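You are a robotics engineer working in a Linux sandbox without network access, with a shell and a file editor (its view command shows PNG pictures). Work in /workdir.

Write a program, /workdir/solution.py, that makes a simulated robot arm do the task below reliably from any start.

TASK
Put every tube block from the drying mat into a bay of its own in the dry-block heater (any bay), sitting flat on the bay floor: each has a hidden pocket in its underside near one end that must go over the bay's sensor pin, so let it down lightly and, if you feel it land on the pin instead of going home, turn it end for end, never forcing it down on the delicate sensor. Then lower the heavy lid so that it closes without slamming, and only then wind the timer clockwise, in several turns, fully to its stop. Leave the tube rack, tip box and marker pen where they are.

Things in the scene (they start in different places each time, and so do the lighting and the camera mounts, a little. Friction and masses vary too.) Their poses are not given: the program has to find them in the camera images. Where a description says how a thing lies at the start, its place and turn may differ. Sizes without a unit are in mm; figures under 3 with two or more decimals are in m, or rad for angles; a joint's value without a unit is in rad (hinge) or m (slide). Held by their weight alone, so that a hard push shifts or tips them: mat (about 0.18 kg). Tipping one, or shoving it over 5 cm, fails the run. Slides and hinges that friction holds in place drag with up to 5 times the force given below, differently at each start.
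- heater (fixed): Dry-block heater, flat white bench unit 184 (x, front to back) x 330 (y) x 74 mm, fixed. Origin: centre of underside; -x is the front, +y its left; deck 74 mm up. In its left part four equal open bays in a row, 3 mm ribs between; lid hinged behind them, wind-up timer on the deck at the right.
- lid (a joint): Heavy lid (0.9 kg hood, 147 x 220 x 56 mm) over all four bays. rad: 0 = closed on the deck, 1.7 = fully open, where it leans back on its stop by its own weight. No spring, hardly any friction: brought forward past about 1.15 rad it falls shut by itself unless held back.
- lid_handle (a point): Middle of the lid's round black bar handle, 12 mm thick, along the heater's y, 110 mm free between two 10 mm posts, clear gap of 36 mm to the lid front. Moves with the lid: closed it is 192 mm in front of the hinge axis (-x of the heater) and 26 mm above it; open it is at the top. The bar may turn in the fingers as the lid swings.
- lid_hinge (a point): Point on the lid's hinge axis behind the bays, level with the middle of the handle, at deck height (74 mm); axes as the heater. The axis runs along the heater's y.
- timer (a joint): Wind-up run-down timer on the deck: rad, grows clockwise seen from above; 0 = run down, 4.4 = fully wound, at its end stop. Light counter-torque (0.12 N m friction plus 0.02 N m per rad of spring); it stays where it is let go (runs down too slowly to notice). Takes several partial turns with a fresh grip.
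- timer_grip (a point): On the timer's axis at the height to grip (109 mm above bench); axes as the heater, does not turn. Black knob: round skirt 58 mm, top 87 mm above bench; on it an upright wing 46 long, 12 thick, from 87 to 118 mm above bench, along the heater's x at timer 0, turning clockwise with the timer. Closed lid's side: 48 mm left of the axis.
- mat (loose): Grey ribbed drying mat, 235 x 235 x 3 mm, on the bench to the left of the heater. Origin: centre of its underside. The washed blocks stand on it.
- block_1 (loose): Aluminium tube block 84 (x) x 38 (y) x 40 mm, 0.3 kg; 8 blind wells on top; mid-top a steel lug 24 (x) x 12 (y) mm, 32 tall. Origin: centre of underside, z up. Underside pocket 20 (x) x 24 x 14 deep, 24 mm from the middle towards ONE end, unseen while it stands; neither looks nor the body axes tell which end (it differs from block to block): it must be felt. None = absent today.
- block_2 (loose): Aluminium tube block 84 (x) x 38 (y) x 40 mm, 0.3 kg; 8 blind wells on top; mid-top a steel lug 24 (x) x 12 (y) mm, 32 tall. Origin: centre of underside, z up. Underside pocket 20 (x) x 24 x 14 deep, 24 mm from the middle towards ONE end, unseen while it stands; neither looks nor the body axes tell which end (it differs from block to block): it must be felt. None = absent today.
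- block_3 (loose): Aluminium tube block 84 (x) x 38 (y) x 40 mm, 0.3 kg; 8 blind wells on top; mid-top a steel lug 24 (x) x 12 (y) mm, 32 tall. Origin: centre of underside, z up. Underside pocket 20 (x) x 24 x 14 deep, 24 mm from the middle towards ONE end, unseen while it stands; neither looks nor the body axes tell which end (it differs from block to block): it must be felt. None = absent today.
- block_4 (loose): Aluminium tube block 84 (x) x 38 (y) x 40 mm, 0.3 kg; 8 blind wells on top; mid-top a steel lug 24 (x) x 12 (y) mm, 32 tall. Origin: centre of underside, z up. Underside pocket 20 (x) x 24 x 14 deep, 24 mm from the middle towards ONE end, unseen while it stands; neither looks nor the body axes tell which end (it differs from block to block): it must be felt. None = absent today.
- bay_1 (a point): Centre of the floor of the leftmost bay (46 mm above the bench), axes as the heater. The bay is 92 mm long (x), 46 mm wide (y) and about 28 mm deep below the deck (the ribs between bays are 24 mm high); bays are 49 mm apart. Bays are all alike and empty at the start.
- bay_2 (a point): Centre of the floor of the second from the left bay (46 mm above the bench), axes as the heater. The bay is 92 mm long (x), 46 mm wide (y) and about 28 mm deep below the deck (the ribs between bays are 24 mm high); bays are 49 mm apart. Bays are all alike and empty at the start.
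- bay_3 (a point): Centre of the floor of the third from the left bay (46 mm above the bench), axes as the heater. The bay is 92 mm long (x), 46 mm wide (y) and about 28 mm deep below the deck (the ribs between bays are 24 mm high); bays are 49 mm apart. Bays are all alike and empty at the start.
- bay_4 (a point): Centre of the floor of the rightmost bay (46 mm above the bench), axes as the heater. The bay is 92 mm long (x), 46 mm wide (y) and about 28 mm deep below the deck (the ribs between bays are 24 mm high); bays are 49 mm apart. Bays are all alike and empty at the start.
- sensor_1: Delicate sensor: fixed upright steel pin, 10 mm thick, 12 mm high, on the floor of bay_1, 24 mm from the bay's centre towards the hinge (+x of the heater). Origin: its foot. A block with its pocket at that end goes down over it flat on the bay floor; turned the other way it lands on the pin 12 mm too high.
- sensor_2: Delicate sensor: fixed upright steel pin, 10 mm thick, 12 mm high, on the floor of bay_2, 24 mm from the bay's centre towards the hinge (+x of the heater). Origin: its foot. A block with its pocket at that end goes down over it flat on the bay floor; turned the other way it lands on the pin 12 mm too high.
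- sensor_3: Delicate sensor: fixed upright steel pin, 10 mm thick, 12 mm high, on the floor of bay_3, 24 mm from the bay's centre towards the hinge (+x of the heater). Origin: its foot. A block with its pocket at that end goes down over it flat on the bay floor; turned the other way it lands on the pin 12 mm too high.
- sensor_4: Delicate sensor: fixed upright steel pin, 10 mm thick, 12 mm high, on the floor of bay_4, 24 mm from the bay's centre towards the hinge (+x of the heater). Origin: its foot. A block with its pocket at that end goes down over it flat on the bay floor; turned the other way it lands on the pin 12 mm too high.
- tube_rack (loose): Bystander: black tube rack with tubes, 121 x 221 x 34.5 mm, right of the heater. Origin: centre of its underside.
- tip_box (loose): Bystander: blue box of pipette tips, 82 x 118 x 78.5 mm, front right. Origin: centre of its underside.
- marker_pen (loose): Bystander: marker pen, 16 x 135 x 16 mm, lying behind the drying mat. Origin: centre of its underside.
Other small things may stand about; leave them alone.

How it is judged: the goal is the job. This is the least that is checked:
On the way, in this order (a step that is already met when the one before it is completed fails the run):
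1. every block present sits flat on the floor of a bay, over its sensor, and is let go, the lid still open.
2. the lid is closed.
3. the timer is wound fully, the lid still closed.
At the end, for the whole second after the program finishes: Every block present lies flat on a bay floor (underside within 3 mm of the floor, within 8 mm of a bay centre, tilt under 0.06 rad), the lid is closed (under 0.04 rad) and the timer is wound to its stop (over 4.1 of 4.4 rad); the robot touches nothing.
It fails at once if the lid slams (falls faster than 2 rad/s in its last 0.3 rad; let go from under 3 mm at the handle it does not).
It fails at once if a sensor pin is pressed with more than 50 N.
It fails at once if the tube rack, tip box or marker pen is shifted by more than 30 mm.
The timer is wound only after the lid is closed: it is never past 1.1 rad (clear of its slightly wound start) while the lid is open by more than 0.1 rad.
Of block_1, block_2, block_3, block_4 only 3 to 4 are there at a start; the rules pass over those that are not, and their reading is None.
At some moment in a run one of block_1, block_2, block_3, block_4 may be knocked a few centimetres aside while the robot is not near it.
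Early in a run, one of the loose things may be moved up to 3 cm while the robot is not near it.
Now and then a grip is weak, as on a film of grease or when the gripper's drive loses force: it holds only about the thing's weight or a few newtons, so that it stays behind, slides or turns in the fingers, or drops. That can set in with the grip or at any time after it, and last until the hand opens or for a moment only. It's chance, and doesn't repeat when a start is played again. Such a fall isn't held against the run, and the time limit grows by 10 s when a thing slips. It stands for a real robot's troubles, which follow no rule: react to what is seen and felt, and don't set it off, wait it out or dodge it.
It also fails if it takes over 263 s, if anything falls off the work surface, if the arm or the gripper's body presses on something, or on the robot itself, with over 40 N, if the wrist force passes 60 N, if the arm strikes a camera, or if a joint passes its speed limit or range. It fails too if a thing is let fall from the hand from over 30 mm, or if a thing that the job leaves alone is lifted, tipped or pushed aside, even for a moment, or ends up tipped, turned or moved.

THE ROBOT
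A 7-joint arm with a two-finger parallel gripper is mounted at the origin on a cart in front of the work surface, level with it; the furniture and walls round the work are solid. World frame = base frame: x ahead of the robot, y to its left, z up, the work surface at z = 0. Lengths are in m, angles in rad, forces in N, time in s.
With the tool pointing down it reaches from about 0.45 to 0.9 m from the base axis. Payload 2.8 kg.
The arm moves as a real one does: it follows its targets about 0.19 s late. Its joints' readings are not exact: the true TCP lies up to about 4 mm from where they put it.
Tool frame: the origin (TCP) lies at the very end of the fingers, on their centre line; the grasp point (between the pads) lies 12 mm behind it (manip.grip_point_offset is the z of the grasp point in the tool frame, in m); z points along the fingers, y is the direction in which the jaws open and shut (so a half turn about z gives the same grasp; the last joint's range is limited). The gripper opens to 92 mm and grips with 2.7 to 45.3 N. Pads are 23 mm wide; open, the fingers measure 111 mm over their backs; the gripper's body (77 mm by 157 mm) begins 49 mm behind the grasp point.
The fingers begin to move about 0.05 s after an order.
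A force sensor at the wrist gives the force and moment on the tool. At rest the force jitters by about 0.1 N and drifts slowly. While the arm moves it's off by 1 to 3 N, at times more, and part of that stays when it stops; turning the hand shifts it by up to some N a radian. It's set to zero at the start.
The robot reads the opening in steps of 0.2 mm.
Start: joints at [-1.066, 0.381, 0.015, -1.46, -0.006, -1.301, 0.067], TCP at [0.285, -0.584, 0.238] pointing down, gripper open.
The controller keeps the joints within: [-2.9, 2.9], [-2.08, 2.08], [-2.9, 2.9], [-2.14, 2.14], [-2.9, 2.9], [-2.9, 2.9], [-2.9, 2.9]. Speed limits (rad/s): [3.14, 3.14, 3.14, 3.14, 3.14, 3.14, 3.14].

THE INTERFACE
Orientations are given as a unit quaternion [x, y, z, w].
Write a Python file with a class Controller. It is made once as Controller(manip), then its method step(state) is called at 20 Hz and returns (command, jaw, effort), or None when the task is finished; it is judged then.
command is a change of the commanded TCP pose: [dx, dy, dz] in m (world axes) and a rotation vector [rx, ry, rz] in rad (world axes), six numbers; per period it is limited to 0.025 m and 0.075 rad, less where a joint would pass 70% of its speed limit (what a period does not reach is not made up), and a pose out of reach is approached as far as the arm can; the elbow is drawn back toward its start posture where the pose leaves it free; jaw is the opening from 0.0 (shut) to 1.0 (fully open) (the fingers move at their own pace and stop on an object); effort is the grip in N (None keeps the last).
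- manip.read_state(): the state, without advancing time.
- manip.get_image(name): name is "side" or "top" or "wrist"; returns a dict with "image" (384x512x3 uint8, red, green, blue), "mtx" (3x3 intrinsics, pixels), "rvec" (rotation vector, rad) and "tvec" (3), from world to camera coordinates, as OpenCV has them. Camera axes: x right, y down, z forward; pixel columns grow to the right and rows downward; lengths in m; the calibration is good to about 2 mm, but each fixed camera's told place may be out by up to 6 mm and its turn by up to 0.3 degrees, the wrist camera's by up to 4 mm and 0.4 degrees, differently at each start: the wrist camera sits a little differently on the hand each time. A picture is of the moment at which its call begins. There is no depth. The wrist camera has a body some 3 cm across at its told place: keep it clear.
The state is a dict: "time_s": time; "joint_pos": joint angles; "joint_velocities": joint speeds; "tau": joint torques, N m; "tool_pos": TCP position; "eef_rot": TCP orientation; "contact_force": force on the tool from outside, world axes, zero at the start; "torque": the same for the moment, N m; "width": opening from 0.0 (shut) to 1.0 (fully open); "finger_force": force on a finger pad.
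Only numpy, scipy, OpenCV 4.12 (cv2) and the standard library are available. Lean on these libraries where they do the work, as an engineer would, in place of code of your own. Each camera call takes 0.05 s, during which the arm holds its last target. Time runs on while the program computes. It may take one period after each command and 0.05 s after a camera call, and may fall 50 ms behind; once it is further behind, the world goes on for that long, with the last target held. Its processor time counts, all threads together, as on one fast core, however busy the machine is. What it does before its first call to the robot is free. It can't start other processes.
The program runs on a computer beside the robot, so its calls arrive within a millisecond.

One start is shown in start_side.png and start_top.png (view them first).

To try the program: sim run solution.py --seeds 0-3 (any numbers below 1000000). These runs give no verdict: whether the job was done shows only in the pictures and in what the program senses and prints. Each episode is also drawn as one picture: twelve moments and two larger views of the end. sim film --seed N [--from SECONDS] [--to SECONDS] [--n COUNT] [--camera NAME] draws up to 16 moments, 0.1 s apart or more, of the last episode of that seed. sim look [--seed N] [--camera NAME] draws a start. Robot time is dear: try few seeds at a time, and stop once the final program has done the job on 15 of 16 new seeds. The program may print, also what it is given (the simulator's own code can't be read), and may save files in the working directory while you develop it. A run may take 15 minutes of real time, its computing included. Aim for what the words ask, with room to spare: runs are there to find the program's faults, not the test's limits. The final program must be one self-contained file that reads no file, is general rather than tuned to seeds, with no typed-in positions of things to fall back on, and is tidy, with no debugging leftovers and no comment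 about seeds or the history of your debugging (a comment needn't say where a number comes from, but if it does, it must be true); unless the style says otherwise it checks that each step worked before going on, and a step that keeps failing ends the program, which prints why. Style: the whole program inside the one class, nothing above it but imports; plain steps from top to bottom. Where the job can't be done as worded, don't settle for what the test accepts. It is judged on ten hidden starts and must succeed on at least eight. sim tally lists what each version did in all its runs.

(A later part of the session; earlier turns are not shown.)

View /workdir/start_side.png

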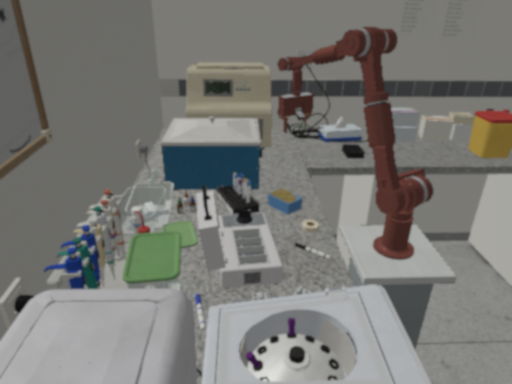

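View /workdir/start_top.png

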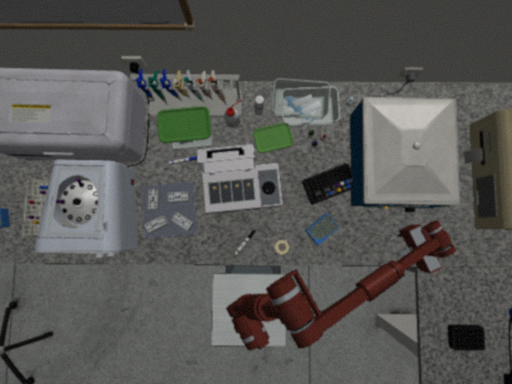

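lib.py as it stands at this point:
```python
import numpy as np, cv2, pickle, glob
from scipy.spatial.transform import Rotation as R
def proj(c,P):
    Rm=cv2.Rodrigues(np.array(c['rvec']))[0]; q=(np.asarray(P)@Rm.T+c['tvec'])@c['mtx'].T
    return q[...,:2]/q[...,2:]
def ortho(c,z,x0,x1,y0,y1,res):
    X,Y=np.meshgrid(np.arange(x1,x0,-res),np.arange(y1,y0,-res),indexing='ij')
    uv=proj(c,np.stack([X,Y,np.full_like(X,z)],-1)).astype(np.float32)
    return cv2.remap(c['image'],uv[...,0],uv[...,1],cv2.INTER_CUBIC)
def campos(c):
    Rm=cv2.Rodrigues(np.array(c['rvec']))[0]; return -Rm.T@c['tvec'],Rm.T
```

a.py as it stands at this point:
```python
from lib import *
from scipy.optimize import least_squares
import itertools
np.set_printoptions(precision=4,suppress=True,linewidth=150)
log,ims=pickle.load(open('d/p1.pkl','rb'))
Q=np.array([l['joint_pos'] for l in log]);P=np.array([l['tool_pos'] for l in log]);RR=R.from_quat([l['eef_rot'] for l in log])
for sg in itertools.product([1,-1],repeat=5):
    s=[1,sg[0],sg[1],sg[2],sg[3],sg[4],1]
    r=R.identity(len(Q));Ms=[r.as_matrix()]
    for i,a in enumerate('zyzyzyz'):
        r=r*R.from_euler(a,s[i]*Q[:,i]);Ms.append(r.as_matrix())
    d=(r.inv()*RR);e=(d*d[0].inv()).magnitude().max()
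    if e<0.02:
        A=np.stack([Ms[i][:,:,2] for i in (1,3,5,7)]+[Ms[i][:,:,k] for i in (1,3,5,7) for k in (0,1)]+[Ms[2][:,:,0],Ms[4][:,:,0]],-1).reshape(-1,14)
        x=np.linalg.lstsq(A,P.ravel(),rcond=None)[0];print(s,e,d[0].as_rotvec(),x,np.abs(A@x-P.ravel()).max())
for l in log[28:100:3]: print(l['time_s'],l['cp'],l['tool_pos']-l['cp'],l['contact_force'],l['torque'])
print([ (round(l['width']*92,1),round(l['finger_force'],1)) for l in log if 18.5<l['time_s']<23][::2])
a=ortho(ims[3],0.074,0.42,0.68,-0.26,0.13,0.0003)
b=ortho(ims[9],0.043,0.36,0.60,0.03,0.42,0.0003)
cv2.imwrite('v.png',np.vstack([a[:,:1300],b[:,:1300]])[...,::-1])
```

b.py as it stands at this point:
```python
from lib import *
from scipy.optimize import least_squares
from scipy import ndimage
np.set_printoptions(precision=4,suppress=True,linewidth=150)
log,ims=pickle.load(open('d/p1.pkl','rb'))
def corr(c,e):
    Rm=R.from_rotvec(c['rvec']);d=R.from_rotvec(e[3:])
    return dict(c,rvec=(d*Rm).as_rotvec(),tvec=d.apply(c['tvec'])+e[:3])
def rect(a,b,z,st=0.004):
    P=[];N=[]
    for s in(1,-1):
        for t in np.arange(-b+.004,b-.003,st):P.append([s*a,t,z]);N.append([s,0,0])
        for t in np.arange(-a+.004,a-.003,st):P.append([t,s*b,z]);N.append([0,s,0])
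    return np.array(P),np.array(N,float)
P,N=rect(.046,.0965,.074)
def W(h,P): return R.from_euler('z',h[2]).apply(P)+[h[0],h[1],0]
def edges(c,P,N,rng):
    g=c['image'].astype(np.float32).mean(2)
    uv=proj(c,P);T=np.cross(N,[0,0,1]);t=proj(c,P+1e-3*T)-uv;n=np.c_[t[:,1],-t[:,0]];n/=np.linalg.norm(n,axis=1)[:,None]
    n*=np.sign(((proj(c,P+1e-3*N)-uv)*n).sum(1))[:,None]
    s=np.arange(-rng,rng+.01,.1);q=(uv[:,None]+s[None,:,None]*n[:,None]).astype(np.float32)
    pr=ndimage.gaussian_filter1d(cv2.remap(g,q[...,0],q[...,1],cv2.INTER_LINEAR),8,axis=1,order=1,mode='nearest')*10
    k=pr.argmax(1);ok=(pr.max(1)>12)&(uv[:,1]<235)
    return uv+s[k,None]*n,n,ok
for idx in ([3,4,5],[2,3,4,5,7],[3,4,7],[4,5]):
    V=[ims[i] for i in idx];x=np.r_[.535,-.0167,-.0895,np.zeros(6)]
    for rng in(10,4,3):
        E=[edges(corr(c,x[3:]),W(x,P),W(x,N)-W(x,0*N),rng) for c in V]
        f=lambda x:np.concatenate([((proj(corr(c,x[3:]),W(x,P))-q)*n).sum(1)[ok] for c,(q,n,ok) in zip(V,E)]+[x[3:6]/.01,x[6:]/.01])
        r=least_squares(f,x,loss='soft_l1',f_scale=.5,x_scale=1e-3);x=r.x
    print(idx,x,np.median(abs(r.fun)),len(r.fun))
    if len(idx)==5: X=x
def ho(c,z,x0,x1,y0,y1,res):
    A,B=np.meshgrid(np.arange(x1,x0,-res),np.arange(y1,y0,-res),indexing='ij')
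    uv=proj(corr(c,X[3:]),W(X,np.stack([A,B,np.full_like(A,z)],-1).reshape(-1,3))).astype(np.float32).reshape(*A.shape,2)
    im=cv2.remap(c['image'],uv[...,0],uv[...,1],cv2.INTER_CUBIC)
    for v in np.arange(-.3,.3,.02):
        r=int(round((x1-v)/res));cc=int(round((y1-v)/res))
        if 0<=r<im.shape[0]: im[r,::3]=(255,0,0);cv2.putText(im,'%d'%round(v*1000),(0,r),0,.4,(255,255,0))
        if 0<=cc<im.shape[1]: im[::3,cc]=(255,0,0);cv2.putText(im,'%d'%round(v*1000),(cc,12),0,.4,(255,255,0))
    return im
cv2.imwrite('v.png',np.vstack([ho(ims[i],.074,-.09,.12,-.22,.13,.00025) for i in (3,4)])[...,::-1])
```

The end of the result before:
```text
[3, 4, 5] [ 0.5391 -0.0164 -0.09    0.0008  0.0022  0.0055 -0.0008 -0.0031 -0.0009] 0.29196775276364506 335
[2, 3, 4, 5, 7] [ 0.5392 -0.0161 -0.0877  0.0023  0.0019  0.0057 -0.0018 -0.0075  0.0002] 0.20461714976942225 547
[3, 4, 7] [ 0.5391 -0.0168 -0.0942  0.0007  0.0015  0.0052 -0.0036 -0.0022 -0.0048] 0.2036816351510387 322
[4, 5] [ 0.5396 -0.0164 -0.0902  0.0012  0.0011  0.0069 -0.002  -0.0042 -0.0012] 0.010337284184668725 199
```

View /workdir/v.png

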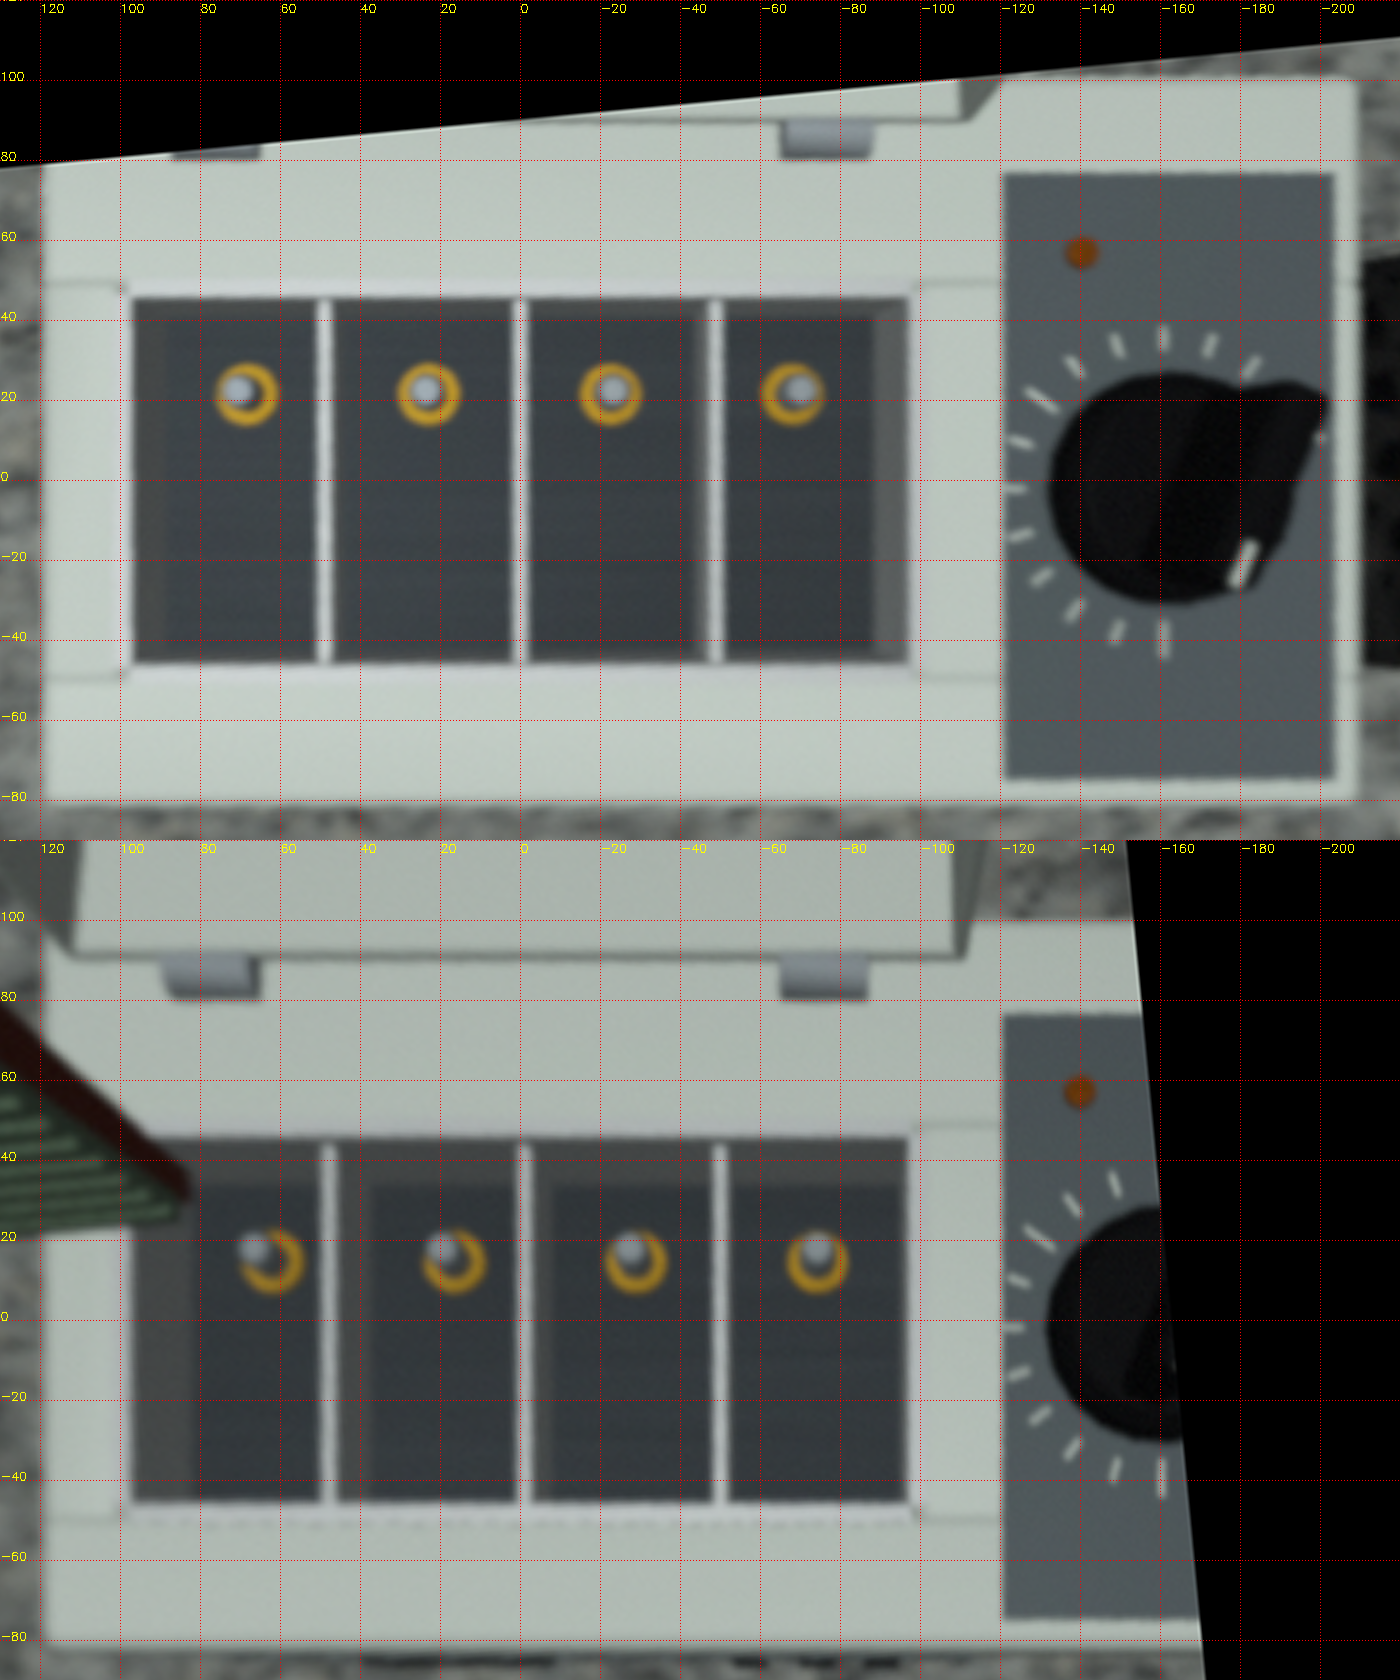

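```bash
cd /workdir; python3 - <<'E'
s=open('b.py').read()
s=s.replace("P,N=rect(.046,.0965,.074)","""P,N=rect(.046,.023,.070);P=np.vstack([P+[0,y,0] for y in (-.0735,-.0245,.0245,.0735)]);N=np.vstack([N]*4)
def dist(c,uv,k):
    m=c['mtx'];p=(uv-m[:2,2])/m[0,0];return uv+k*p*(p*p).sum(1)[:,None]*m[0,0]""")
s=s.replace("np.zeros(6)]","np.zeros(8)]").replace("d=R.from_rotvec(e[3:])","d=R.from_rotvec(e[3:6])").replace("((proj(corr(c,x[3:]),W(x,P))-q)*n).sum(1)[ok]","((dist(c,proj(corr(c,x[3:]),W(x,P)),x[9])-q)*n).sum(1)[ok]+x[10]").replace("x[6:]/","x[6:9]/").replace("(10,4,3)","(6,3,3)").replace(".535,",".539,")
s=s[:s.index("cv2.imwrite")]+"""
out=[]
for i in (2,12,6,0):
    c=ims[i] if i in(6,0) else corr(ims[i],X[3:]);im=cv2.resize(c['image'],None,fx=4,fy=4,interpolation=cv2.INTER_CUBIC)
    U=proj(c,W(X,np.array([[.087+.0505,y,.261] for y in (-.06,0,.06)]+[[.087+.147*.129,y,.074+.146] for y in (-.11,.11)]+[[.087,y,.074] for y in (-.11,.11)])))*4+1.5
    for u in U: cv2.circle(im,tuple(np.int32(u).tolist()),3,(255,0,0),-1)
    out.append(cv2.getRectSubPix(im,(900,700),tuple(np.clip(U.mean(0),[450,350],[2048-450,1536-350]))))
cv2.imwrite('v.png',np.vstack([np.hstack(out[:2]),np.hstack(out[2:])])[...,::-1])
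"""
exec(s)
E
```

View /workdir/v.png

```text
[3, 4, 5] [ 0.5387 -0.0163 -0.0902  0.0024  0.0052  0.0005  0.0075 -0.0077 -0.0019 -0.0163 -0.3791] 0.2812648997111855 654
[2, 3, 4, 5, 7] [ 0.5387 -0.0164 -0.0906  0.0026  0.0022  0.0009 -0.0027 -0.0083 -0.0027 -0.0011 -0.4384] 0.2621927906781783 1064
[3, 4, 7] [ 0.5386 -0.0172 -0.0991  0.0024  0.0018  0.0014 -0.0037 -0.0076 -0.0114  0.0015 -0.3745] 0.2274335992425499 640
[4, 5] [ 0.5393 -0.0162 -0.0899  0.0014  0.0013  0.0023 -0.0042 -0.0046 -0.0013  0.0082 -0.4013] 0.12939099681633254 398
```

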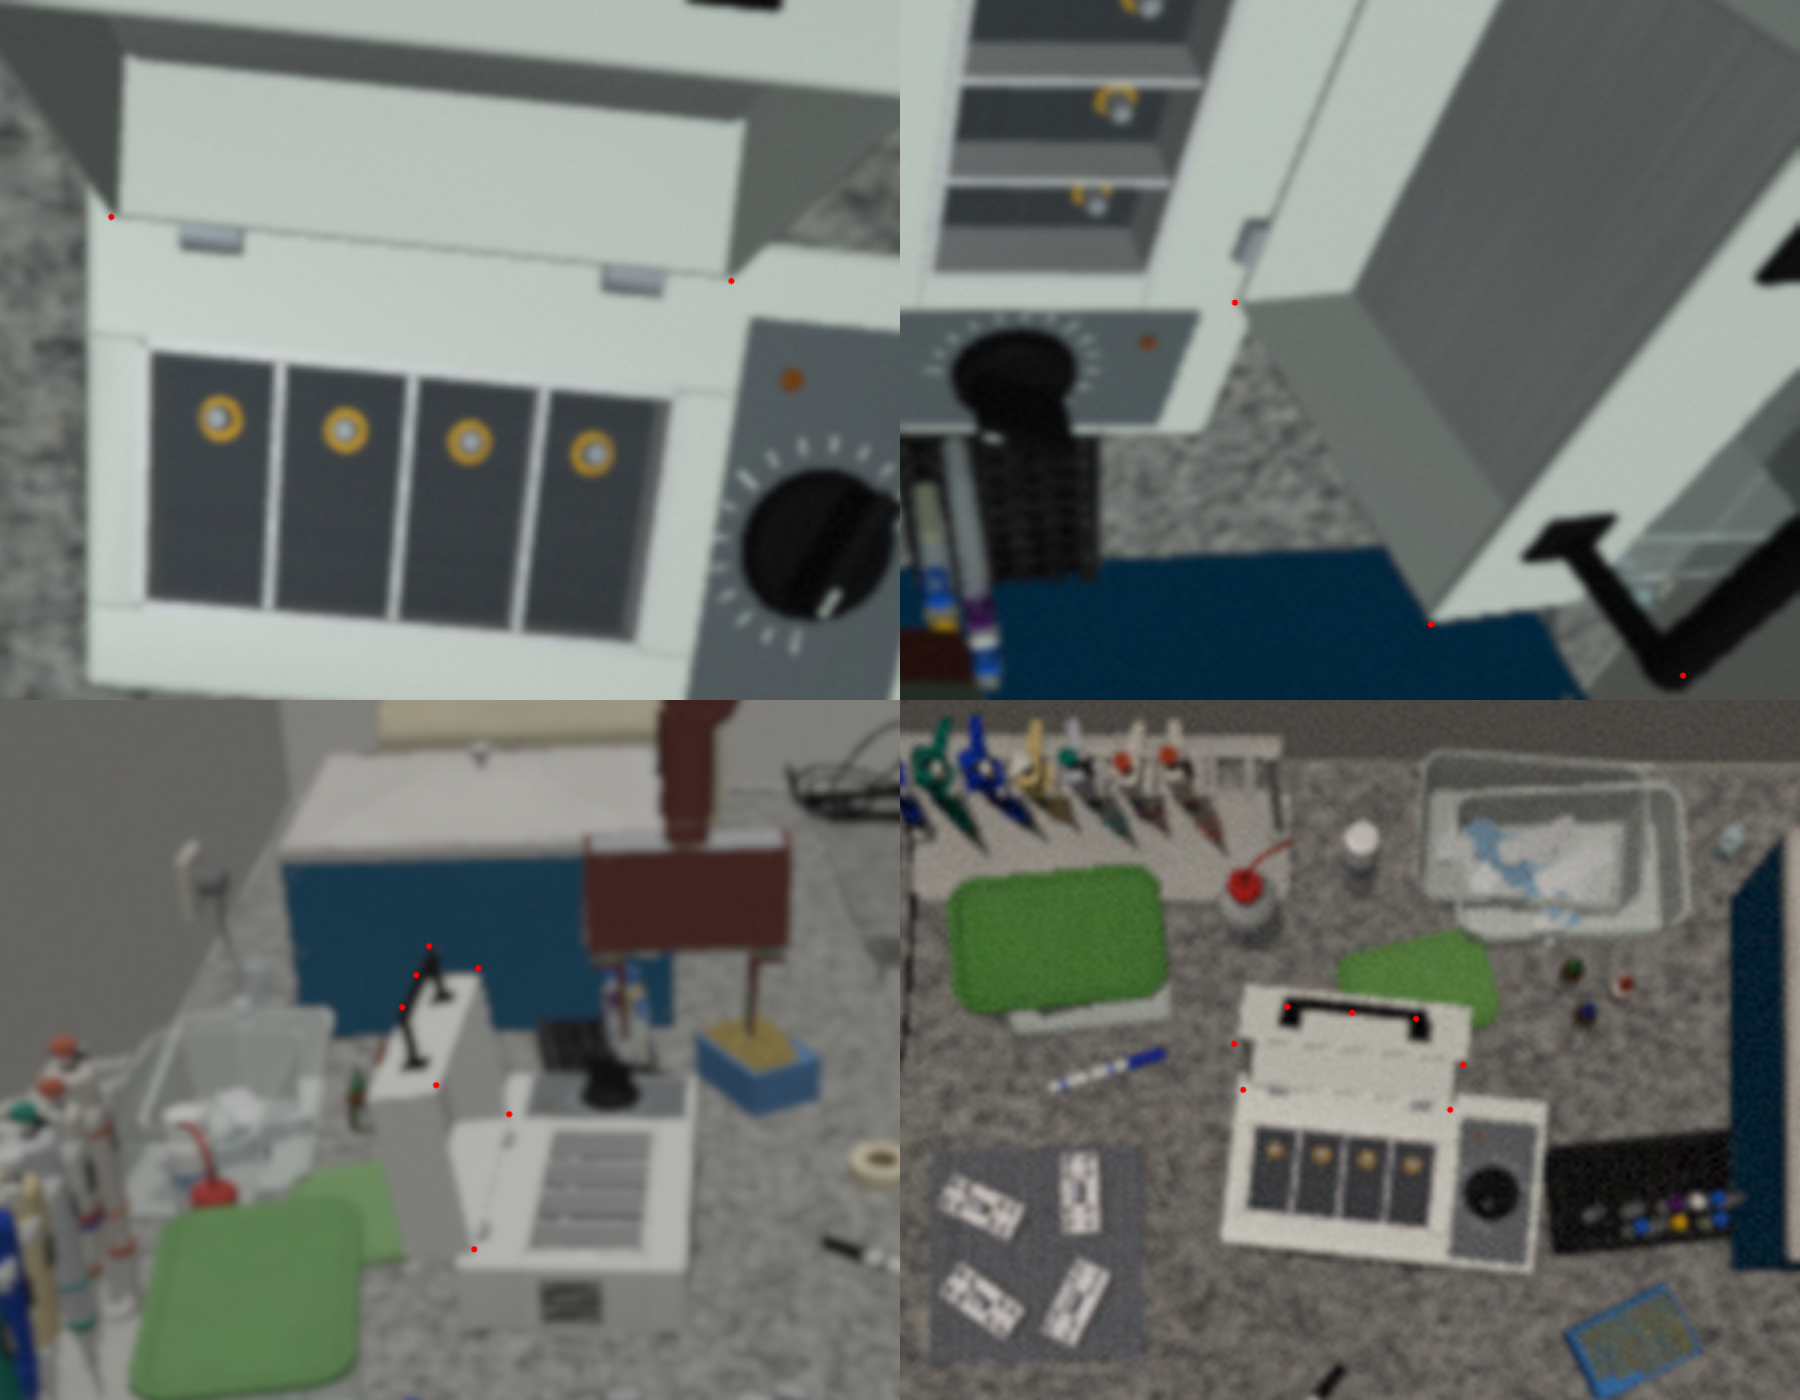

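```bash
cd /workdir; cat > solution.py <<'E'
import cv2
import numpy as np
from scipy.ndimage import gaussian_filter1d
from scipy.optimize import least_squares
from scipy.spatial.transform import Rotation


class Controller:
    BAYS_Y = (-0.0735, -0.0245, 0.0245, 0.0735)
    FLOOR_Z, RIB_Z, DECK_Z, MAT_Z = 0.046, 0.070, 0.074, 0.003
    PIN_HEIGHT, BLOCK_HEIGHT = 0.012, 0.040
    HINGE_X, LID_OPEN = 0.086, 1.7
    TIMER_XY, TIMER_STOP = (-0.002, -0.160), 4.4
    TIP_GAP = 0.006
    TRAVEL_Z = 0.138

    def __init__(self, manip):
        self.manip = manip
        self.state = self.pos = self.angles = self.heater = None
        self.opening, self.effort = 0.092, 30.0
        self.camera_error = np.zeros(6)
        self.job = self.run()

    def step(self, state):
        self.state = state
        try:
            return next(self.job), self.opening / 0.092, self.effort
        except StopIteration:
            return None
        except RuntimeError as reason:
            print(f"Stopped: {reason}")
            return None

    def say(self, text):
        print(f"{self.state['time_s']:6.1f} s  {text}")

    def run(self):
        self.pos = np.array(self.state["tool_pos"])
        axes = self.tool()
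        self.angles = np.array([np.arctan2(axes[1, 0], axes[0, 0]), 0.0, 0.0])
        yield from self.locate_heater()
        blocks = yield from self.survey_mat()
        for bay, block in enumerate(blocks):
            yield from self.pick(block)
            yield from self.insert(bay)
        yield from self.close_lid()
        yield from self.wind_timer()

    def locate_heater(self):
        shot = self.manip.get_image("top")
        x, y = self.grid(0.24, 0.004)
        pattern = np.where((abs(x - 0.01) < 0.092) & (abs(y + 0.045) < 0.165), 1.0, 0.4)
        pattern[(abs(x) < 0.046) & (abs(y) < 0.0965)] = 0.2
        pattern[(abs(x) < 0.076) & (abs(y + 0.162) < 0.041)] = 0.5
        pattern[np.hypot(x - self.TIMER_XY[0], y - self.TIMER_XY[1]) < 0.029] = 0.0
        mask = (x > -0.1) & (x < 0.08) & (abs(y + 0.04) < 0.175)
        shot["grey"] = shot["image"].mean(axis=2, dtype=np.float32)
        score, x, y, yaw = self.match(shot, (0.55, 0.0, self.DECK_Z), 0.56, 0.004, pattern, mask,
                                      np.arange(-0.6, 0.61, 0.04), 1)[0]
        self.say(f"heater {score:.2f} {x:.4f} {y:.4f} {yaw:.3f}")
        self.heater = self.frame([x, y, 0, yaw, 0, 0])
        over = self.on_heater(-0.055, 0.0, 0.21)
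        heading = np.arctan2(self.pos[1], self.pos[0]) + 0.35
        yield from self.move([0.47 * np.cos(heading), 0.47 * np.sin(heading), 0.27], yaw - 1.3, speed=0.4, settle=False)
        shots = []
        for turn, side in ((-1.57, 0.02), (0.0, 0.0), (1.57, -0.02)):
            yield from self.move(self.on_heater(-0.04, side, 0.20), yaw + turn, speed=0.4)
            shots.append(self.look())
        gx, gy = self.grid(0.12, 0.002)
        pattern = 1.0 - ((abs(gx) < 0.046) & (abs(gy[..., None] - self.BAYS_Y).min(axis=2) < 0.023))
        score, x, y, yaw = self.match(shots[1], (x, y, self.RIB_Z), 0.17, 0.002, pattern, (abs(gx) < 0.06) & (abs(gy) < 0.11),
                                      yaw + np.arange(-0.08, 0.081, 0.01), 1)[0]
        outline = np.vstack([self.rectangle(0.046, 0.023) + [0, y, self.RIB_Z] for y in self.BAYS_Y])
        found, quality = self.fit_edges(
            shots, lambda p, shot: self.project(self.corrected(shot, p[3:]), self.apply(self.frame([p[0], p[1], 0, p[2], 0, 0]), outline)),
            [x, y, yaw] + [0] * 6, [0.02, 0.02, 0.1] + [0.003] * 3 + [0.004] * 3, (10, 5, 3, 2))
        self.heater, self.camera_error = self.frame([found[0], found[1], 0, found[2], 0, 0]), found[3:]
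        self.say(f"heater {score:.2f} {np.round(found, 4)} {quality:.2f}")

    def survey_mat(self):
        yield from self.move(self.on_heater(-0.11, 0.29, 0.24), self.yaw_of(self.heater))
        blocks = self.find_blocks(self.look(), self.on_heater(-0.08, 0.3, self.MAT_Z + self.BLOCK_HEIGHT), 0.26, 6)
        return sorted(blocks, key=lambda b: b[1, 3])

    def pick(self, block):
        self.opening = 0.092
        for _ in range(3):
            x, y, z = block[:3, 3]
            lowest = np.arctan2(y, x) - 2.55
            yaw = lowest + (self.yaw_of(block) + np.pi / 2 - lowest) % np.pi
            yield from self.move([x, y, self.TRAVEL_Z], yaw)
            seen = self.find_blocks(self.look(), (x, y, self.MAT_Z + self.BLOCK_HEIGHT), 0.11, 1)
            if not seen:
                raise RuntimeError("block not seen")
            block = seen[0]
            if np.linalg.norm(block[:2, 3] - (x, y)) < 0.008:
                break
        yaw += (self.yaw_of(block) - yaw) % np.pi - np.pi / 2
        self.opening = 0.048
        yield from self.move(block[:3, 3] + [0, 0, 0.045], yaw)
        hit = yield from self.move(block[:3, 3] + [0, 0, self.TIP_GAP], speed=0.06, guard=8)
        width = yield from self.grip(0.0, 40)
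        self.say(f"grip {hit} {width:.4f} z {self.state['tool_pos'][2]:.4f} q {np.round(self.state['joint_pos'], 2)}")
        self.held = np.linalg.inv(self.tool()) @ block
        self.see_held()
        yield from self.move([*self.pos[:2], self.TRAVEL_Z], speed=0.2)
        self.see_held()

    def see_held(self):
        block, quality = self.fit_block([self.look()], self.tool() @ self.held, 0.02)
        self.held = np.linalg.inv(self.tool()) @ block
        self.say(f"held {np.round(self.held[:3, 3] * 1000, 1)} {np.round(self.held[:3, 2], 3)} q {quality:.2f} F {np.round(self.state['contact_force'], 1)} in heater {np.round((np.linalg.inv(self.heater) @ block)[:3, 3] * 1000, 1)}")
        if self.width() < 0.015:
            raise RuntimeError("lost")
        return block

    def insert(self, bay):
        turn = np.copysign(np.pi / 2, self.angles[0] - self.yaw_of(self.heater))
        y = self.BAYS_Y[bay]
        for attempt in range(2):
            yield from self.move(self.on_heater(0, y, self.TRAVEL_Z), self.yaw_of(self.heater) + turn, speed=0.25)
            block = self.see_held()
            yaw = self.angles[0] + (self.yaw_of(self.heater) - self.yaw_of(block) + np.pi / 2) % np.pi - np.pi / 2
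            home = self.on_heater(0, y, self.FLOOR_Z + self.BLOCK_HEIGHT) + self.state["tool_pos"] - block[:3, 3]
            yield from self.move(home + [0, 0, 0.034], yaw)
            yield from self.lower(home[2] - 0.006, 0.014, 4.0)
            self.say(f"landed {(self.state['tool_pos'][2] - home[2]) * 1000:.1f}")
            self.see_held()
            if self.state["tool_pos"][2] - home[2] < 0.005:
                break
            yield from self.move([*self.pos[:2], self.TRAVEL_Z], speed=0.1, settle=False)
            turn = -turn
            yield from self.move(self.on_heater(-0.015, y + 0.025, self.TRAVEL_Z), settle=False)
            yield from self.move(self.pos, self.yaw_of(self.heater) + turn, settle=False)
        else:
            raise RuntimeError("not in")
        yield from self.grip(0.05, 20)
        yield from self.move([*self.pos[:2], 0.15], speed=0.15)
        block, quality = self.fit_block([self.look()], self.heater @ self.frame([0, y, self.FLOOR_Z + self.BLOCK_HEIGHT, 0, 0, 0]), 0.05)
        self.say(f"placed {np.round((np.linalg.inv(self.heater) @ block)[:3, 3] * 1000, 1)} {np.round(block[:3, 2], 3)} {quality:.2f}")

    def handle(self, angle):
        c, s = np.cos(angle), np.sin(angle)
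        return self.on_heater(self.HINGE_X - 0.192 * c + 0.026 * s, 0, self.DECK_Z + 0.192 * s + 0.026 * c)

    def close_lid(self):
        yaw = self.yaw_of(self.heater) + np.copysign(np.pi / 2, self.angles[0] - self.yaw_of(self.heater))
        bar = self.handle(self.LID_OPEN)
        self.opening = 0.045
        yield from self.move(self.on_heater(0, 0, bar[2] + 0.03), yaw, settle=False)
        yield from self.move(bar + [0, 0, 0.03])
        self.look()
        yield from self.move(bar - [0, 0, 0.013], speed=0.06, guard=8)
        width = yield from self.grip(0.0, 25)
        self.look()
        self.say(f"handle {width:.4f}")
        rest = yield from self.wait(4)
        hinge = self.on_heater(self.HINGE_X, 0, self.DECK_Z)
        angle, rate = self.LID_OPEN, 0.0
        while angle > -0.05:
            rate = min(rate + 0.03, 0.4, 0.05 + max(angle - 0.04, 0) * 1.2)
            force = self.state["contact_force"] - rest
            if angle < 0.15 and force[2] > 2.5:
                break
            spoke = self.handle(angle) - hinge
            spoke /= np.linalg.norm(spoke)
            give = sum(a * np.clip(force @ a, -20, 20) for a in (spoke, self.heater[:3, 1])) * 1e-5
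            yield self.command(self.pos + self.handle(angle - rate / 20) - self.handle(angle) + give, self.angles)
            angle -= rate / 20
        self.say(f"lid {angle:.3f} {np.round((self.state['tool_pos'] - self.handle(0)) * 1000, 1)} q {np.round(self.state['joint_pos'], 2)}")
        self.look()
        yield from self.grip(0.035, 20)
        yield from self.move([*self.pos[:2], 0.17], speed=0.15)
        self.look()

    def read_timer(self):
        shot = self.look()
        angle = np.arange(-0.6, 2 * np.pi - 0.6, 0.01)[:, None, None]
        along, across = np.linspace(0.013, 0.02, 8)[:, None], np.array([-0.004, 0, 0.004])
        spot = -np.exp(-1j * angle) * (along + 1j * across) + complex(*self.TIMER_XY)
        grey = self.sample(shot["grey"], self.project(shot, self.apply(self.heater, np.stack([spot.real, spot.imag, np.full(spot.shape, 0.118)], -1)))).mean(axis=1)
        score = gaussian_filter1d(grey[:, 1] - 2 * grey[:, ::2].max(axis=1), 4)
        self.say(f"timer {angle.flat[score.argmax()]:.3f} {score.max():.0f}")
        return angle.flat[score.argmax()]

    def wind_timer(self):
        above, grip = self.on_heater(*self.TIMER_XY, 0.16), self.on_heater(*self.TIMER_XY, 0.097)
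        self.opening = 0.04
        yield from self.move(above, self.yaw_of(self.heater) - 0.3)
        for _ in range(6):
            angle = self.read_timer()
            if angle > 4.3:
                return
            yaw = (self.yaw_of(self.heater) - angle + 1.0) % np.pi - 1.0
            yield from self.move(above - [0, 0, 0.025], yaw)
            yield from self.move(grip, speed=0.08, guard=8)
            rest = yield from self.wait(3)
            torque = self.state["torque"][2]
            width = yield from self.grip(0.0, 45)
            turned, rate = 0.0, 0.0
            stroke = 1.5 if angle < 2.7 else 4.5 - angle
            while turned < stroke:
                rate = min(rate + 0.15, 1.0, 0.15 + 2.5 * max(min(stroke, 4.3 - angle) - turned, 0))
                give = np.clip(self.state["contact_force"] - rest, -20, 20) * [1e-5, 1e-5, 0]
                yield self.command(self.pos + give, self.angles - [rate / 20, 0, 0])
                turned += rate / 20
                if self.state["torque"][2] - torque > 0.9:
                    break
            yield from self.wait(4)
            self.say(f"stroke {width:.4f} {turned:.2f} {self.state['torque'][2] - torque:.2f} {self.width():.4f}")
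            yield from self.grip(0.04, 20)
            yield from self.move(above, speed=0.2)

    # motion
    def command(self, pos, angles):
        change = np.r_[pos - self.pos, (self.attitude(angles) * self.attitude(self.angles).inv()).as_rotvec()]
        self.pos, self.angles = np.array(pos), np.array(angles)
        return change

    @staticmethod
    def attitude(angles):
        return Rotation.from_rotvec([angles[1], angles[2], 0]) * Rotation.from_euler("xz", [np.pi, angles[0]])

    def move(self, pos, yaw=None, lean=None, speed=0.3, guard=None, settle=True):
        start, first = self.pos, self.angles
        last = np.r_[first[0] if yaw is None else yaw, first[1:] if lean is None else lean]
        cruise = max(np.linalg.norm(pos - start) / speed, np.linalg.norm(last - first) / 1.35)
        profile = np.convolve(np.ones(int(cruise * 20) + 1), np.hanning(10)[1:-1]).cumsum()
        rest = self.state["contact_force"]
        for share in profile / profile[-1]:
            yield self.command(start + share * (pos - start), first + share * (last - first))
            if guard and np.linalg.norm(self.state["contact_force"] - rest) > guard:
                yield self.command(self.state["tool_pos"], self.angles)
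                return True
        if settle:
            yield from self.wait(5)
            for _ in range(6):
                error = np.r_[self.pos - self.state["tool_pos"], (self.attitude(self.angles) * Rotation.from_quat(self.state["eef_rot"]).inv()).as_rotvec()]
                if np.linalg.norm(error[:3]) < 0.0008 and np.linalg.norm(error[3:]) < 0.008:
                    break
                yield 0.8 * error
                yield from self.wait(6)
        return False

    def lower(self, z, speed, force):
        rest = yield from self.wait(3)
        while self.pos[2] > z and self.state["contact_force"][2] - rest[2] < force:
            yield self.command(self.pos - [0, 0, speed / 20], self.angles)
        yield self.command(np.r_[self.pos[:2], self.state["tool_pos"][2]], self.angles)
        yield from self.wait(5)

    def wait(self, periods):
        forces = []
        for _ in range(periods):
            yield np.zeros(6)
            forces.append(self.state["contact_force"])
        return np.mean(forces, axis=0)

    def grip(self, opening, effort):
        self.opening, self.effort = opening, effort
        yield from self.wait(4)
        for _ in range(15):
            before = self.width()
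            yield from self.wait(2)
            if abs(self.width() - before) < 0.0005:
                break
        return self.width()

    def width(self):
        return self.state["width"] * 0.092

    # vision
    def look(self):
        shot = self.corrected(self.manip.get_image("wrist"), self.camera_error)
        shot["grey"] = shot["image"].mean(axis=2, dtype=np.float32)
        hidden = np.zeros(shot["grey"].shape, np.float32)
        for side in (-1, 1):
            finger = [(x, side * (self.width() / 2 + y), z) for x in (-0.014, 0.014)
                      for y, z in ((-0.002, 0.002), (0.008, 0.002), (-0.002, -0.06), (0.02, -0.06))]
            corners = self.project(shot, self.apply(self.tool(), finger))
            cv2.fillConvexPoly(hidden, cv2.convexHull(corners.astype(np.int32)), 1.0)
        hidden[305:] = 1.0
        shot["clear"] = 1.0 - hidden
        return shot

    def find_blocks(self, shot, centre, half, count):
        x, y = self.grid(0.054, 0.0015)
        wells = np.hypot(abs(abs(x) - 0.027) - 0.007, abs(y) - 0.0105) < 0.0057
        pattern = ((abs(x) < 0.042) & (abs(y) < 0.019)) - 0.7 * wells
        mask = (abs(x) < 0.047) & (abs(y) < 0.024) & ~((abs(x) < 0.015) & (abs(y) < 0.012))
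        blocks = []
        for score, x, y, yaw in self.match(shot, centre, half, 0.0015, pattern, mask, np.arange(0, np.pi, np.pi / 36), count):
            block, quality = self.fit_block([shot], self.frame([x, y, centre[2], yaw, 0, 0]), 0.001)
            self.say(f"  block {score:.2f} {np.round(block[:3, 3], 4)} {self.yaw_of(block):.3f} {quality:.2f}")
            if quality > 0.5:
                blocks.append(block)
        return blocks

    def fit_block(self, shots, guess, tilt):
        rim = 0.0057 * np.exp(1j * (np.arange(0, 2 * np.pi, np.pi / 5)[:, None] + [-0.05, 0.05]))
        rim = np.stack([rim.real, rim.imag, 0 * rim.real], -1)
        outline = np.vstack([self.rectangle(0.042, 0.019)[:, ::-1]] + [rim + [x, y, 0] for x in (-0.034, -0.02, 0.02, 0.034) for y in (-0.0105, 0.0105)])
        found, quality = self.fit_edges(shots, lambda p, shot: self.project(shot, self.apply(guess @ self.frame(p), outline)),
                                        np.zeros(6), [0.01, 0.01, 0.005, 0.2, tilt, tilt], (5, 3, 2))
        return guess @ self.frame(found), quality

    def match(self, shot, centre, half, cell, pattern, mask, yaws, count):
        x, y = self.grid(half, cell)
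        plan = self.sample(shot["grey"], self.project(shot, np.stack([x, y, 0 * x], -1) + centre))
        size = len(pattern)
        scores = []
        for yaw in yaws:
            turn = cv2.getRotationMatrix2D((size // 2, size // 2), np.degrees(yaw), 1)
            shape, weight = (cv2.warpAffine(np.float32(a), turn, (size, size)) for a in (pattern, mask))
            weight /= weight.sum()
            shape -= (shape * weight).sum()
            product, mean, square = (cv2.matchTemplate(a, b, cv2.TM_CCORR) for a, b in ((plan, shape * weight), (plan, weight), (plan ** 2, weight)))
            scores.append(product / np.sqrt((np.maximum(square - mean ** 2, 0) + 9) * (shape ** 2 * weight).sum()))
        best, which = np.max(scores, axis=0), np.argmax(scores, axis=0)
        found = []
        for _ in range(count):
            _, score, _, (j, i) = cv2.minMaxLoc(best)
            spot = i + size // 2, j + size // 2
            found.append((score, centre[0] + x[spot], centre[1] + y[spot], yaws[which[i, j]]))
            cv2.circle(best, (j, i), int(0.035 / cell), -1.0, -1)
        return found

    def fit_edges(self, shots, pixels, guess, spread, reaches):
        params = guess = np.array(guess, float)
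        for reach in reaches:
            edges = []
            for shot in shots:
                ends = pixels(params, shot)
                normal = (ends[:, 1] - ends[:, 0])[:, ::-1] * [-1, 1]
                normal /= np.linalg.norm(normal, axis=1, keepdims=True)
                offsets = np.arange(-reach - 2, reach + 2.01, 0.125)
                rays = ends.mean(axis=1)[:, None] + offsets[:, None] * normal[:, None]
                slope = gaussian_filter1d(self.sample(shot["grey"], rays), 5, order=1)[:, 16:-16] * 8
                peak = slope.argmax(axis=1)
                visible = self.sample(shot["clear"], rays).min(axis=1) > 0.5
                good = visible & (slope.max(axis=1) > 3) & (peak > 0) & (peak < slope.shape[1] - 1)
                edges.append((shot, rays[np.arange(len(rays)), peak + 16] + 0.3 * normal, normal, good, visible.sum()))

            def misfit(p):
                return np.concatenate([((pixels(p, shot).mean(axis=1) - seen) * normal).sum(axis=1)[good]
                                       for shot, seen, normal, good, _ in edges])

            weight = 1 / np.hypot(1, misfit(params) / (0.25 * reach))
            params = least_squares(lambda p: np.r_[weight * misfit(p), (p - guess) / spread], params, x_scale=spread, max_nfev=4).x
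        return params, (abs(misfit(params)) < 0.8).sum() / max(sum(edge[-1] for edge in edges), 40)

    def corrected(self, shot, error):
        turn = Rotation.from_rotvec(error[3:])
        return dict(shot, rvec=(turn * Rotation.from_rotvec(shot["rvec"])).as_rotvec(), tvec=turn.apply(shot["tvec"]) + error[:3])

    @staticmethod
    def project(shot, points):
        rays = (points @ cv2.Rodrigues(shot["rvec"])[0].T + shot["tvec"]) @ shot["mtx"].T
        return rays[..., :2] / np.maximum(rays[..., 2:], 1e-3)

    @staticmethod
    def sample(image, pixels):
        table = np.float32(pixels).reshape(len(pixels), -1, 2)
        return cv2.remap(image, table, None, cv2.INTER_LINEAR).reshape(pixels.shape[:-1])

    # geometry
    @staticmethod
    def grid(half, cell):
        line = np.arange(-round(half / cell), round(half / cell) + 1) * cell
        return np.meshgrid(line, line, indexing="ij")

    @staticmethod
    def rectangle(a, b):
        corners = np.array([(a, -b, 0), (a, b, 0), (-a, b, 0), (-a, -b, 0), (a, -b, 0)])
        sides = [np.linspace(p, q, round(np.linalg.norm(q - p) / 0.003))[1:-1] for p, q in zip(corners, corners[1:])]
        return np.vstack([np.stack([side[:-1], side[1:]], axis=1) for side in sides])

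    @staticmethod
    def frame(p):
        pose = np.eye(4)
        pose[:3, :3], pose[:3, 3] = Rotation.from_euler("zxy", p[3:]).as_matrix(), p[:3]
        return pose

    @staticmethod
    def apply(pose, points):
        return np.asarray(points) @ pose[:3, :3].T + pose[:3, 3]

    @staticmethod
    def yaw_of(pose):
        return np.arctan2(pose[1, 0], pose[0, 0])

    def on_heater(self, x, y, z):
        return self.apply(self.heater, [x, y, z])

    def tool(self):
        pose = np.eye(4)
        pose[:3, :3], pose[:3, 3] = Rotation.from_quat(self.state["eef_rot"]).as_matrix(), self.state["tool_pos"]
        return pose
E
cat > tail.txt <<'E'


import pickle
Base = Controller
class Controller(Base):
    def __init__(self, m):
        super().__init__(m); self.log=[]; self.shots=[]; self.tag=None
        outer=self
        class M:
            grip_point_offset=m.grip_point_offset
            def read_state(s): return m.read_state()
            def get_image(s,n):
                d=m.get_image(n)
                if outer.tag is None:
                    outer.tag='%05d'%(abs(d['tvec'][0])*1e6%1e5); print('TAG',outer.tag)
                outer.shots.append(dict(d,name=n,st=outer.state,err=outer.camera_error,held=getattr(outer,'held',None))); return d
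        self.manip=M()
    def step(self, st):
        try: r=super().step(st)
        except Exception:
            import traceback; print(traceback.format_exc()); r=None
        self.log.append(dict(st,cp=self.pos,ca=self.angles))
        if r is None or len(self.log)%400==0:
            pickle.dump((self.log,self.shots,self.heater),open('d/r_%s.pkl'%self.tag,'wb'))
        return r
E
cat > go.sh <<'E'
cat solution.py tail.txt $2 > dbg.py; sim run dbg.py --seeds $1
E
cat > sheet.py <<'E'
from lib import *
import sys
log,shots,H=pickle.load(open('d/r_%s.pkl'%sys.argv[1],'rb'))
t0,t1=(float(a) for a in sys.argv[2:4]) if len(sys.argv)>2 else (0,999)
I=[]
for k,s in enumerate(shots):
    if t0<=s['st']['time_s']<=t1:
        im=s['image'].copy();cv2.putText(im,'%d %.1f'%(k,s['st']['time_s']),(5,375),0,.8,(255,255,0),2);I.append(im)
n=3 if len(I)<=9 else 4 if len(I)<=20 else 6
while len(I)%n:I.append(I[0]*0)
im=np.vstack([np.hstack(I[i:i+n]) for i in range(0,len(I),n)])
if n==6: im=cv2.resize(im,None,fx=.65,fy=.65,interpolation=cv2.INTER_AREA)
cv2.imwrite('v.png',im[...,::-1])
E
cat > a.py <<'E'
from lib import *
from solution import Controller
import time
for f in sorted(glob.glob('d/s_*.pkl')):
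    d=pickle.load(open(f,'rb'))
    class M: get_image=lambda s,n:d[n]
    t=time.time();Controller(M()).step(d['st']);print(time.time()-t)
log,ims=pickle.load(open('d/p1.pkl','rb'))
for i in (8,9):
    class M: get_image=lambda s,n:ims[i]
    c=Controller(M());c.state=ims[i]['st'];t=time.time();c.find_blocks(c.look(),(.45,.3,.043),.26,6);print(time.time()-t)
E
python3 a.py
```

```text
   0.0 s  heater 0.91 0.5460 -0.0200 -0.120
0.17229294776916504
   0.0 s  heater 0.94 0.4740 -0.0200 -0.080
0.12158823013305664
   0.0 s  heater 0.94 0.4820 0.0760 0.120
0.11825084686279297
   0.0 s  heater 0.94 0.5140 -0.0280 0.040
0.11861252784729004
   0.0 s  heater 0.94 0.4980 0.0520 -0.040
0.1163628101348877
   0.0 s  heater 0.93 0.4820 -0.0760 -0.040
0.11864399909973145
   0.0 s  heater 0.95 0.5300 -0.0040 -0.080
0.1182699203491211
   0.0 s  heater 0.95 0.5780 -0.1040 -0.040
0.11542129516601562
  18.6 s    block 0.84 [0.4018 0.362  0.043 ] 0.964 0.95
  18.6 s    block 0.84 [0.4013 0.2625 0.0425] 2.697 0.83
  18.6 s    block 0.83 [0.5019 0.3668 0.0433] 1.144 0.87
  18.6 s    block 0.79 [0.5175 0.2614 0.0428] 0.058 0.71
  18.6 s    block 0.48 [0.5829 0.3219 0.0427] 1.592 0.27
  18.6 s    block 0.48 [0.5824 0.1444 0.045 ] 1.592 0.10
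0.2519350051879883
  20.7 s    block 0.76 [0.4023 0.2642 0.0427] 2.693 0.84
  20.7 s    block 0.75 [0.503  0.3687 0.043 ] 1.143 0.92
  20.7 s    block 0.74 [0.5188 0.2632 0.0423] 0.057 0.88
  20.7 s    block 0.49 [0.4032 0.3632 0.0437] 0.968 0.96
  20.7 s    block 0.47 [0.3795 0.396  0.043 ] 0.611 0.00
  20.7 s    block 0.43 [0.573  0.2075 0.0401] 0.620 0.11
0.2175149917602539
```

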